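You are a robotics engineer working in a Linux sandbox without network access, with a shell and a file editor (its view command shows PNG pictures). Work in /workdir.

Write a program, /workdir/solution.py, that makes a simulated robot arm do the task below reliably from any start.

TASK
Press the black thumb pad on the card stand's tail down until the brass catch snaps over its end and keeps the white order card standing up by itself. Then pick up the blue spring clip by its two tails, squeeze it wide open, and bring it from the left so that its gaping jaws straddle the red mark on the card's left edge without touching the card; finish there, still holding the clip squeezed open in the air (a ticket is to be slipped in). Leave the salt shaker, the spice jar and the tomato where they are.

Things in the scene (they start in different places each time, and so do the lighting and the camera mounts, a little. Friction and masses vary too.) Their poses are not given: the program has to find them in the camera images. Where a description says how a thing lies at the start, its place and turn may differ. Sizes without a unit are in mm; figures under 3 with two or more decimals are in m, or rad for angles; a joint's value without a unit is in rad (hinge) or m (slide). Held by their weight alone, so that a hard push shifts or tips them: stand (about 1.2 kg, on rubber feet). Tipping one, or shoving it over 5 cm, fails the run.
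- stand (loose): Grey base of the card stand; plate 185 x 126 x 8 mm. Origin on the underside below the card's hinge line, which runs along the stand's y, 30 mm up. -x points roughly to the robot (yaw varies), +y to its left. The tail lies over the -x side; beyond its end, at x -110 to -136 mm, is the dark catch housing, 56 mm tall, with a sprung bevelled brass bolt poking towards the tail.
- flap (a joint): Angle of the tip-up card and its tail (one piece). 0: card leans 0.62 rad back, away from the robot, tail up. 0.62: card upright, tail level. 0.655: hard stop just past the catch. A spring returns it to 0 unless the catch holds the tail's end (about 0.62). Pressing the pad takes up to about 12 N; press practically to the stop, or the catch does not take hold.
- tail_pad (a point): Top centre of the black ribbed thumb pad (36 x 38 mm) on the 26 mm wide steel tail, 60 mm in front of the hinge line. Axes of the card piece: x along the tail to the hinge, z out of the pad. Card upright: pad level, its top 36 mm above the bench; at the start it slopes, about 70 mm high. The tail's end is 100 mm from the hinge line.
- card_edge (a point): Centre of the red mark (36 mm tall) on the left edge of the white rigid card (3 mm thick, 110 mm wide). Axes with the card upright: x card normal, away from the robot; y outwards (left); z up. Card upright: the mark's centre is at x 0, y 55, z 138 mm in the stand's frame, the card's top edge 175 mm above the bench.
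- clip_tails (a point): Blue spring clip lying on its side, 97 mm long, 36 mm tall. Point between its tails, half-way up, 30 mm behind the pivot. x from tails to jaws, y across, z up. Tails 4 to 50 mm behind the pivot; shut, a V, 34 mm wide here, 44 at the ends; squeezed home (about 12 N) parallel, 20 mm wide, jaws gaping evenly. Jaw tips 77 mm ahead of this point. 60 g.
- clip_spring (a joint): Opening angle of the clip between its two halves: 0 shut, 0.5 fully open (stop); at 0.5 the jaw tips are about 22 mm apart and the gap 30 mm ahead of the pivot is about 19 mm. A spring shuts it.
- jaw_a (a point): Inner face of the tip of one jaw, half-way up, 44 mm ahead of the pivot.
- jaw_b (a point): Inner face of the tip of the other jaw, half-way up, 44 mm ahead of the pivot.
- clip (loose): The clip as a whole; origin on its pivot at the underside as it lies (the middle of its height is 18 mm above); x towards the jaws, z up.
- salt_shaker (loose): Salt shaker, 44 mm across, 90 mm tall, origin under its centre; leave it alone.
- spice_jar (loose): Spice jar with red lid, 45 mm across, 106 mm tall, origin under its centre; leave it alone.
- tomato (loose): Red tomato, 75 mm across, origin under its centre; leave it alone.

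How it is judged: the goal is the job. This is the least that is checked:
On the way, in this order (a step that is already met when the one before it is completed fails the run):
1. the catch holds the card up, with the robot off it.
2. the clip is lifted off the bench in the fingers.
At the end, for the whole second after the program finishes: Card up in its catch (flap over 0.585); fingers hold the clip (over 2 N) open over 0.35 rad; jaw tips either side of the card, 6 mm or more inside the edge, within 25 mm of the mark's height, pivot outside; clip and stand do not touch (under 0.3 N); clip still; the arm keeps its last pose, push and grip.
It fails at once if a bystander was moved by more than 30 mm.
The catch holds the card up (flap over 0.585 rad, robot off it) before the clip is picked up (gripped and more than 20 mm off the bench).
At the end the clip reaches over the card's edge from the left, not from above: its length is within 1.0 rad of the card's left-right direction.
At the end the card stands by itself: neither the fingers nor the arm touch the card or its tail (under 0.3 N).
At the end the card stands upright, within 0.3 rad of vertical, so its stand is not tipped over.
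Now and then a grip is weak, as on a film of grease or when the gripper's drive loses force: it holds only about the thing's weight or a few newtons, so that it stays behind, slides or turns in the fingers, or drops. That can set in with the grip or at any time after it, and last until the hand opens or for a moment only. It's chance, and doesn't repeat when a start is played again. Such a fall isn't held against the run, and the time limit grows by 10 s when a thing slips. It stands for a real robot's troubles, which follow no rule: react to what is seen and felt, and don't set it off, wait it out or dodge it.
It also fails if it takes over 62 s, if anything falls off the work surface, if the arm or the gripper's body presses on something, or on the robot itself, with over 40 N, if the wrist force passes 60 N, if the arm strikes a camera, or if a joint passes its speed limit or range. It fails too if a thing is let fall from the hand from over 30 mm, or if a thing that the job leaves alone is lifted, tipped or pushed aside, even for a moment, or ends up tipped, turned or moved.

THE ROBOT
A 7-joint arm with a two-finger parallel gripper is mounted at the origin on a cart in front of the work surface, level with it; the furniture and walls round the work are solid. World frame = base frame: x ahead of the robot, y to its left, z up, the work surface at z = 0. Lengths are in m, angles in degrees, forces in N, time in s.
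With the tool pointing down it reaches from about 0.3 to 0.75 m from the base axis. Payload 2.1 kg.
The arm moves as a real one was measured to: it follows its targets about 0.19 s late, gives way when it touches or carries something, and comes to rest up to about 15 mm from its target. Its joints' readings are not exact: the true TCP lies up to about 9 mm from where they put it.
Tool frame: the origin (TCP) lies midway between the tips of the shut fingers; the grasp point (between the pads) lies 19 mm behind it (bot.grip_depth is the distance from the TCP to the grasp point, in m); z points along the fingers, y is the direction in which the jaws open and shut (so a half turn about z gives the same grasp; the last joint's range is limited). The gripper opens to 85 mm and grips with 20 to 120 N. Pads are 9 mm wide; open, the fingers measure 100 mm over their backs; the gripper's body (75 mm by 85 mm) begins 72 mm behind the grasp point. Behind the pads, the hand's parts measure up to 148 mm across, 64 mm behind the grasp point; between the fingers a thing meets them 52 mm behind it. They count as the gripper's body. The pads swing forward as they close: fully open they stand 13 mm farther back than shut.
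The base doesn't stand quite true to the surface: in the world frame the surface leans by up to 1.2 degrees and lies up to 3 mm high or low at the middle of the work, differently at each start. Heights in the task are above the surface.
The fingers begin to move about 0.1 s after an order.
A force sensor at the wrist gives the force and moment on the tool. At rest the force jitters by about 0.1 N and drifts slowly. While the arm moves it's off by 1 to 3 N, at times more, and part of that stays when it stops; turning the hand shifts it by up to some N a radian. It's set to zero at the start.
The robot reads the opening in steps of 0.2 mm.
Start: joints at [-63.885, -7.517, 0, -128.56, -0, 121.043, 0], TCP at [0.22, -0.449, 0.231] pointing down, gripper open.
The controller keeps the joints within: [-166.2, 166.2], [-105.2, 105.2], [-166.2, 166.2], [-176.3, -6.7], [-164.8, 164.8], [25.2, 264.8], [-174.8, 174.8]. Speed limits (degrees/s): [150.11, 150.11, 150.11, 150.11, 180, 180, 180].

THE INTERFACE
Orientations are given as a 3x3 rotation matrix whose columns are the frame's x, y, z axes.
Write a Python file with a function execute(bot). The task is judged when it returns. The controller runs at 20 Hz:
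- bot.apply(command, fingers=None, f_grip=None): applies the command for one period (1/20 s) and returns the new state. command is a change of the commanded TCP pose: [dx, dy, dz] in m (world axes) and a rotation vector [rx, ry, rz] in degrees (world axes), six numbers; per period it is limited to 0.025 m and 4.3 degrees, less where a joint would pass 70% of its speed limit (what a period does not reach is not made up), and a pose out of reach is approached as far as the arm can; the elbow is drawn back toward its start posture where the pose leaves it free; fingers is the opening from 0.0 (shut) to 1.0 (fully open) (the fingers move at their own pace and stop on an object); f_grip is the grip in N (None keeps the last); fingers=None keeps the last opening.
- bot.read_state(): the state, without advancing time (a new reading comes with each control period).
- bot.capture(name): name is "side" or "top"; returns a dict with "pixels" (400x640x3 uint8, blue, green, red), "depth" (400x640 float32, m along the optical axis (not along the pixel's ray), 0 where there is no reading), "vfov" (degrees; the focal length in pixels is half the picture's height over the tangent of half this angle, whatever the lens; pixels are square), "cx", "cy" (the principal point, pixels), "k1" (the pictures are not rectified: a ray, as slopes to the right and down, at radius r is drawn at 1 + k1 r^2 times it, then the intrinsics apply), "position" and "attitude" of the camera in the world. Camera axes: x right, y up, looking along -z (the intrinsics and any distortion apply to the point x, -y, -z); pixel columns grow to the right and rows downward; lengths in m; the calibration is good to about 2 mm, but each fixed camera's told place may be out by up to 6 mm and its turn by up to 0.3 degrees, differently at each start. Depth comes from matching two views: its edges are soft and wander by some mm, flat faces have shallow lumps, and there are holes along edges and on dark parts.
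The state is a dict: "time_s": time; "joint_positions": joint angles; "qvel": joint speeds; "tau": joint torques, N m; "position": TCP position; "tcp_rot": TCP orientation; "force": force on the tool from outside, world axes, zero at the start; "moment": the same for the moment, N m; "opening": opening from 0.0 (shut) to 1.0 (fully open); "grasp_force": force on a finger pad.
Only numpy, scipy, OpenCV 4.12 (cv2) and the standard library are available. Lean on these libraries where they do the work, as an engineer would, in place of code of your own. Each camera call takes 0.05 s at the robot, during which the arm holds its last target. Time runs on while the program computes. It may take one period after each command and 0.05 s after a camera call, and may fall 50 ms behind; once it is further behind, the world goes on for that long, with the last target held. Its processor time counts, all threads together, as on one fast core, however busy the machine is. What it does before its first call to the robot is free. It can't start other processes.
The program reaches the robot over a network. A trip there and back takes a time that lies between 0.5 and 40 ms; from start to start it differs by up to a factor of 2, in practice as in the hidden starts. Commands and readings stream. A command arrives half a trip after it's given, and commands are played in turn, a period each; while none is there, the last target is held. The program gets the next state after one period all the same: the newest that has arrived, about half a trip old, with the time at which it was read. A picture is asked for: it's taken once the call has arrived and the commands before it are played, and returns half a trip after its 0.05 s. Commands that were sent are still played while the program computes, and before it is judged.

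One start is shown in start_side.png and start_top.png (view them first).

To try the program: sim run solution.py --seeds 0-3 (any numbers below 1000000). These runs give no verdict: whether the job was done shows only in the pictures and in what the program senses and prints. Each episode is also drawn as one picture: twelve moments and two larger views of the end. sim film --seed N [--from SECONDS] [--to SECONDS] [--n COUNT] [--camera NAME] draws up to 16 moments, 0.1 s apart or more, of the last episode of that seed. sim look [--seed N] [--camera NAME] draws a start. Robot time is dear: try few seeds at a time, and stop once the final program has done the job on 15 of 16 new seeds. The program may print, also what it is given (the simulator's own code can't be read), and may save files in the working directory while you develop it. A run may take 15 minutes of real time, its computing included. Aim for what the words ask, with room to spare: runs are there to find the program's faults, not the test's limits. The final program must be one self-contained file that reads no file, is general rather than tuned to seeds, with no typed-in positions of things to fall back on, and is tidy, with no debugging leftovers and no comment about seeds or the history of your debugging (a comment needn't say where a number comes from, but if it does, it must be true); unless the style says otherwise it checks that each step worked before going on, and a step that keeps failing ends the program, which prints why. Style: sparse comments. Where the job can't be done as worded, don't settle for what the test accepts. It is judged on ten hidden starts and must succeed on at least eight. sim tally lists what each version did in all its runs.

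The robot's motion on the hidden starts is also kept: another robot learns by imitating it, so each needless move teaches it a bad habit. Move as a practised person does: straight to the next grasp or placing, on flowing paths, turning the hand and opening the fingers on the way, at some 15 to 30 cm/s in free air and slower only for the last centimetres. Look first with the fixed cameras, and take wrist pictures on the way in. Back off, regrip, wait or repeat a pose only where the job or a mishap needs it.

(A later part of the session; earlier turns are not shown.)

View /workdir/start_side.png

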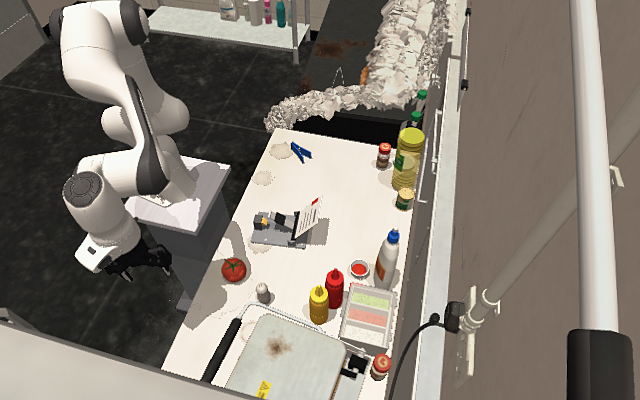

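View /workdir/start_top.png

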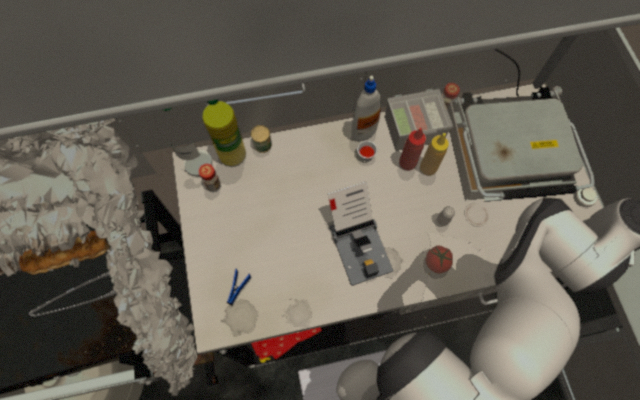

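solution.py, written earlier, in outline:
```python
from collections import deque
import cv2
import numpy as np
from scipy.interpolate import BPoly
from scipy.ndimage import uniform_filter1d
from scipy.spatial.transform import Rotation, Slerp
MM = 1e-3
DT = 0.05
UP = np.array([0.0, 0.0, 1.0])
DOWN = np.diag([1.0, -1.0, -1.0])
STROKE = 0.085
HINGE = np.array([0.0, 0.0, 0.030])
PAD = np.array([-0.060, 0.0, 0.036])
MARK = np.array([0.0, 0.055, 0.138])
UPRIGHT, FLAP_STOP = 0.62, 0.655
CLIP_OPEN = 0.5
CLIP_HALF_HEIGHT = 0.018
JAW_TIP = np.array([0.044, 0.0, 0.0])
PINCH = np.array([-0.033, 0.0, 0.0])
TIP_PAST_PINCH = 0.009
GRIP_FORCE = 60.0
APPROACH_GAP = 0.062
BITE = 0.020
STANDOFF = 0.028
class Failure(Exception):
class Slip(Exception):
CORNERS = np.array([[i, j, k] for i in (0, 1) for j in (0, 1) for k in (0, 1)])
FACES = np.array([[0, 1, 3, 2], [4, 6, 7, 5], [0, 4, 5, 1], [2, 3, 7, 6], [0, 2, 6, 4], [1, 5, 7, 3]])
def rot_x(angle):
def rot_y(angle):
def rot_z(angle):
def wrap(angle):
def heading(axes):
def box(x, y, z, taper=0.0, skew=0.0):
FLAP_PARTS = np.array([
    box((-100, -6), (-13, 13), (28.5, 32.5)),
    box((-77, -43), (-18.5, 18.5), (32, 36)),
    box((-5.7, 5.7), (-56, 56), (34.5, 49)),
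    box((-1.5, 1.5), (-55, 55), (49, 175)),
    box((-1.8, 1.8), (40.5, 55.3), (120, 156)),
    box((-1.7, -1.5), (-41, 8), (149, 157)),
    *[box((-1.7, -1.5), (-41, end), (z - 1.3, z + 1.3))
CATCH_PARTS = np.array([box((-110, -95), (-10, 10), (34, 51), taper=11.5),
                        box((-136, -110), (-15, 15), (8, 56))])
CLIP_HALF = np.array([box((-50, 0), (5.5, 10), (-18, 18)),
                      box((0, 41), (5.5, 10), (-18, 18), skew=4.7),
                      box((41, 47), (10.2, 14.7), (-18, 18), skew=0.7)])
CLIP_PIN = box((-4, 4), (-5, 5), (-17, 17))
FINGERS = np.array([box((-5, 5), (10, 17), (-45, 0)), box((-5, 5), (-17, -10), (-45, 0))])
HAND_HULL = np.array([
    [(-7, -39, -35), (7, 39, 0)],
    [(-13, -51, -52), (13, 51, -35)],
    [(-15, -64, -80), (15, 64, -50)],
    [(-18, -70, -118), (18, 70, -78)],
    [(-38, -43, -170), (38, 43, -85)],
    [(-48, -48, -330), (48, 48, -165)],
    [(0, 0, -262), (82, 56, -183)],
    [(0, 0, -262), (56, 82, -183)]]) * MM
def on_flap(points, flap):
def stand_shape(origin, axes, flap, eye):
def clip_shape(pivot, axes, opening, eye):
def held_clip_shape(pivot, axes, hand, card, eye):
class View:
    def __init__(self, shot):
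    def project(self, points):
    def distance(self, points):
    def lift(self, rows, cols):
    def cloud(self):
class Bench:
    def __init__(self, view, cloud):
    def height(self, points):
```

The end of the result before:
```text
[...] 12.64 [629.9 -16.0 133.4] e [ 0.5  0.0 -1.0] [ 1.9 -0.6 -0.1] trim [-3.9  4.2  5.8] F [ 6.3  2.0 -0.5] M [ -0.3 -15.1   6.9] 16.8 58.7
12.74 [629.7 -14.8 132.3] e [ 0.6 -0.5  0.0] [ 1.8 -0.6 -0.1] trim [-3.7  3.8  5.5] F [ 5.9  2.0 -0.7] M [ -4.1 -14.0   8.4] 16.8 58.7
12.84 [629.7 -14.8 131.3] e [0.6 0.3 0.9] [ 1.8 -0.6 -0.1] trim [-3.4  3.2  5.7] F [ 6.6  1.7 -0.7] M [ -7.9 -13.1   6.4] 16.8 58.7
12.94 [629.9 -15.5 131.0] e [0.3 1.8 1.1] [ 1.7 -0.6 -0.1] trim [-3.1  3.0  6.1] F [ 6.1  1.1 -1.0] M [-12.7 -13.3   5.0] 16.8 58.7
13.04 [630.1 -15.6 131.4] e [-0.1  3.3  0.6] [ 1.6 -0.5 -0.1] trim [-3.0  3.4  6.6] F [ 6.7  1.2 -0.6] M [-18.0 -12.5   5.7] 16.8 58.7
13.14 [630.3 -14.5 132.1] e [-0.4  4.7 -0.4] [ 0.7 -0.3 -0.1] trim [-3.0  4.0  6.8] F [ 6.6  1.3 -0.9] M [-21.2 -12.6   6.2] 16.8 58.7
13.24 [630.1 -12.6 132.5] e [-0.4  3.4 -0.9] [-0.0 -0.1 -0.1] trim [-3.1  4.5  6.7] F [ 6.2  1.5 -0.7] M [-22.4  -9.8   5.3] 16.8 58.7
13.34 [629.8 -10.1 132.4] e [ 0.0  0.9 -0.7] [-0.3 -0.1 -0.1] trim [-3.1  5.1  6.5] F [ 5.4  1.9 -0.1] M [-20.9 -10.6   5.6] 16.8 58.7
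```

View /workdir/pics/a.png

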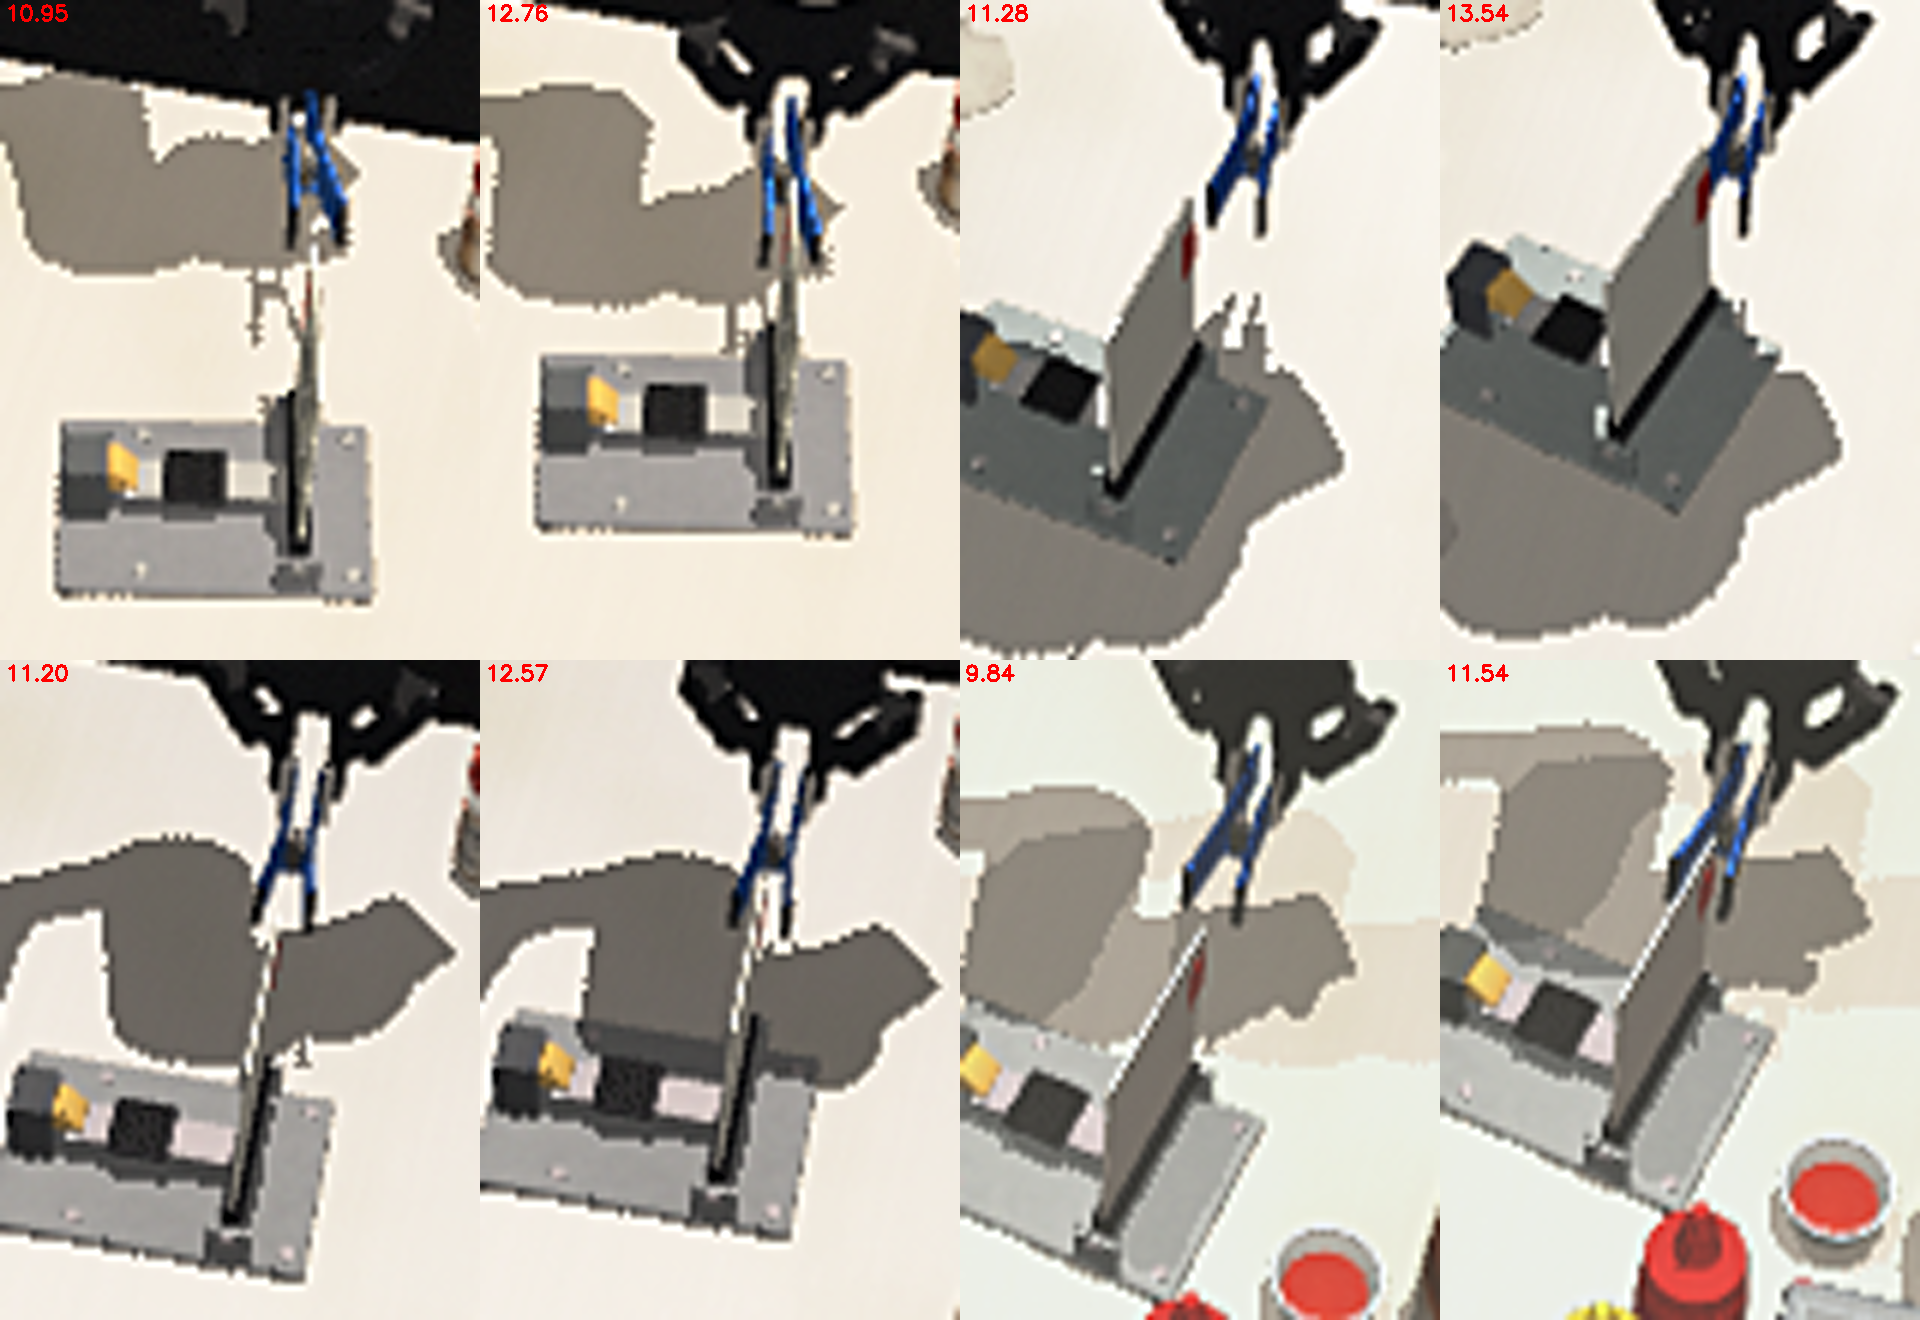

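```bash
cd /workdir; cat > ident.py <<'E'
import pickle,glob,numpy as np
from scipy.optimize import least_squares
D=[]
for f in sorted(glob.glob('logs/*')):
    log,_=pickle.load(open(f,'rb'))
    t=np.array([l['time_s'] for l in log]);p=np.array([l['position'] for l in log]);u=p[0]+np.cumsum([l['cmd'][:3] for l in log],0)
    g=np.array([l['grasp_force'] for l in log]); i=np.flatnonzero(g>50)[0]+12
    D.append((t[i:],u[i:],p[i:]))
def sim(t,u,p,w,z,d,f,b):
    h=.005;T=np.arange(t[0],t[-1],h);U=u[np.clip(np.searchsorted(t-.05,T-d,'right')-1,0,None)];x=p[0];v=(p[1]-p[0])/.05;o=[]
    for uu in U:
        o.append(x);v+=h*(w*w*(uu+b-x)-2*z*w*v);dv=h*w*w*f;v=0 if abs(v)<dv else v-dv*np.sign(v);x+=h*v
    return np.interp(t,T,o)
for t,u,p in D:
  for a in range(3):
    best=min((least_squares(lambda q:(sim(t,u[:,a],p[:,a],q[0],q[1],d,q[2]/1e3,q[3]/1e3)-p[:,a])[10:]*1e3,[10,.7,3,0],diff_step=1e-2,max_nfev=20) for d in(.0,.03,.06,.09)),key=lambda r:r.cost) 
    print(a,best.x.round(2),np.sqrt(2*best.cost/len(t)).round(2),[d for d in(.0,.03,.06,.09) if abs(((sim(t,u[:,a],p[:,a],*best.x[:2],d,*best.x[2:]/1e3)-p[:,a])[10:]*1e3-best.fun)).max()<1e-6],end=' | ')
  print()
E
python3 ident.py
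cat > rp.py <<'E'
import pickle,glob,numpy as np
from solution import *
np.set_printoptions(precision=4,suppress=True,linewidth=200)
class B:
    def __init__(s,sh): s.sh=sh;s.st=sh[0][2]
    def capture(s,n): return s.sh[0 if n=='top' else 1][1]
    def read_state(s): return s.st
def cases(pat='*'):
    for f in sorted(glob.glob(f'logs/{pat}*')):
        log,shots=pickle.load(open(f,'rb'))
        sc=Scene(B(shots))
        yield f[5:11],sc,[(View(c),s) for n,c,s in shots[2:] if n=='side' and s['grasp_force']>30 and s['position'][2]>.1],log,shots
E
cat > t3.py <<'E'
from rp import *
T=[]
for key,sc,held,log,shots in cases():
    b=sc.benches['side'];x0=sc.stands['side']
    vs=[View(shots[1][1]),View(shots[2][1])]+[v for v,s in held[:2]]
    row=[]
    for i,v in enumerate(vs):
        fl=UPRIGHT*(i>0)
        sh=lambda p:stand_shape(*b.pose(*p),fl,v.eye)
        x=fit_colours(v,sh,x0,[MM,MM,.01],[1.5,1,.7,.7,.7,.7]);print(key,i,x-x0)
        if i in(0,2):
            u,w=v.project(b.pose(*x0)[0]).astype(int);lo=np.array([u-50,w-45]);im=cv2.resize(v.image[lo[1]:lo[1]+75,lo[0]:lo[0]+80],None,fx=6,fy=6,interpolation=cv2.INTER_CUBIC)
            for bx in sh(x0)[0][[1,2,3,11]]:
                uv=((v.project(bx)-lo+.5)*6).astype(np.int32)
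                cv2.polylines(im,[uv[[1,3,7,5]],uv[[0,1,3,2]]],True,(0,255,0),1)
            T.append(im)
while len(T)%4:T.append(T[0]*0)
cv2.imwrite('pics/a.png',np.vstack([np.hstack(T[i:i+4]) for i in range(0,len(T),4)]))
E
python3 t3.py
```

View /workdir/pics/a.png

```text
0 [15.17  1.42  1.2   2.05] 1.08 [0.09] | 1 [ 8.25  0.78 -2.22 -0.59] 1.73 [0.03] | 2 [ 8.97  0.47 -0.13 -5.18] 1.62 [0.0] | 
0 [  8.11   1.27   6.06 -10.13] 1.26 [0.09] | 1 [19.28  2.11  0.63 -6.49] 3.81 [0.09] | 2 [ 46.67   6.58  27.32 -24.32] 1.59 [0.09] | 
0 [10.98  0.06  1.84  5.33] 4.56 [0.0] | 1 [ 8.57  0.5   2.19 -1.9 ] 1.12 [0.09] | 2 [  8.21   0.54 115.3  108.25] 0.4 [0.09] | 
0 [6.9  0.6  4.49 0.71] 1.05 [0.0] | 1 [7.37 0.43 4.95 0.25] 1.95 [0.0] | 2 [ 9.2   0.31  1.27 -5.07] 1.67 [0.0] | 
0 [8.23 1.47 0.49 5.4 ] 1.72 [0.09] | 1 [ 8.63  0.45  0.28 -0.45] 1.07 [0.09] | 2 [15.08  0.07  8.91  1.02] 2.17 [0.03] | 
0.0638 0 [ 0.     -0.0001 -0.0002]
0.0638 1 [ 0.0007 -0.0006 -0.0032]
0.0638 2 [ 0.001  -0.0006 -0.0066]
0.0638 3 [0.0009 0.0003 0.0006]
0.0703 0 [-0.      0.      0.0015]
0.0703 1 [ 0.0002 -0.0013 -0.0031]
0.0703 2 [-0.0003  0.0008  0.0014]
0.0703 3 [-0.006  -0.0125 -0.058 ]
0.0894 0 [-0.0001  0.0002 -0.    ]
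0.0894 1 [0.0001 0.0007 0.0072]
0.0894 2 [0.0004 0.0004 0.0127]
0.0894 3 [0.0006 0.0006 0.0122]
0.1063 0 [-0.0001 -0.0003 -0.0016]
0.1063 1 [ 0.0078 -0.0051 -0.0129]
0.1063 2 [ 0.0076 -0.0031  0.0091]
0.1063 3 [ 0.0044 -0.0017  0.0355]
0.1105 0 [ 0.     -0.0001 -0.0002]
0.1105 1 [ 0.0001 -0.0021 -0.0116]
0.1105 2 [-0.     -0.0019 -0.0104]
0.1105 3 [-0.0004 -0.0013 -0.0025]
/workdir/ident.py:12: RuntimeWarning: overflow encountered in scalar multiply
  o.append(x);v+=h*(w*w*(uu+b-x)-2*z*w*v);dv=h*w*w*f;v=0 if abs(v)<dv else v-dv*np.sign(v);x+=h*v
/workdir/ident.py:12: RuntimeWarning: invalid value encountered in scalar add
  o.append(x);v+=h*(w*w*(uu+b-x)-2*z*w*v);dv=h*w*w*f;v=0 if abs(v)<dv else v-dv*np.sign(v);x+=h*v
scipy/optimize/_lsq/trf.py:527: RuntimeWarning: overflow encountered in dot
  cost_new = 0.5 * np.dot(f_new, f_new)
```

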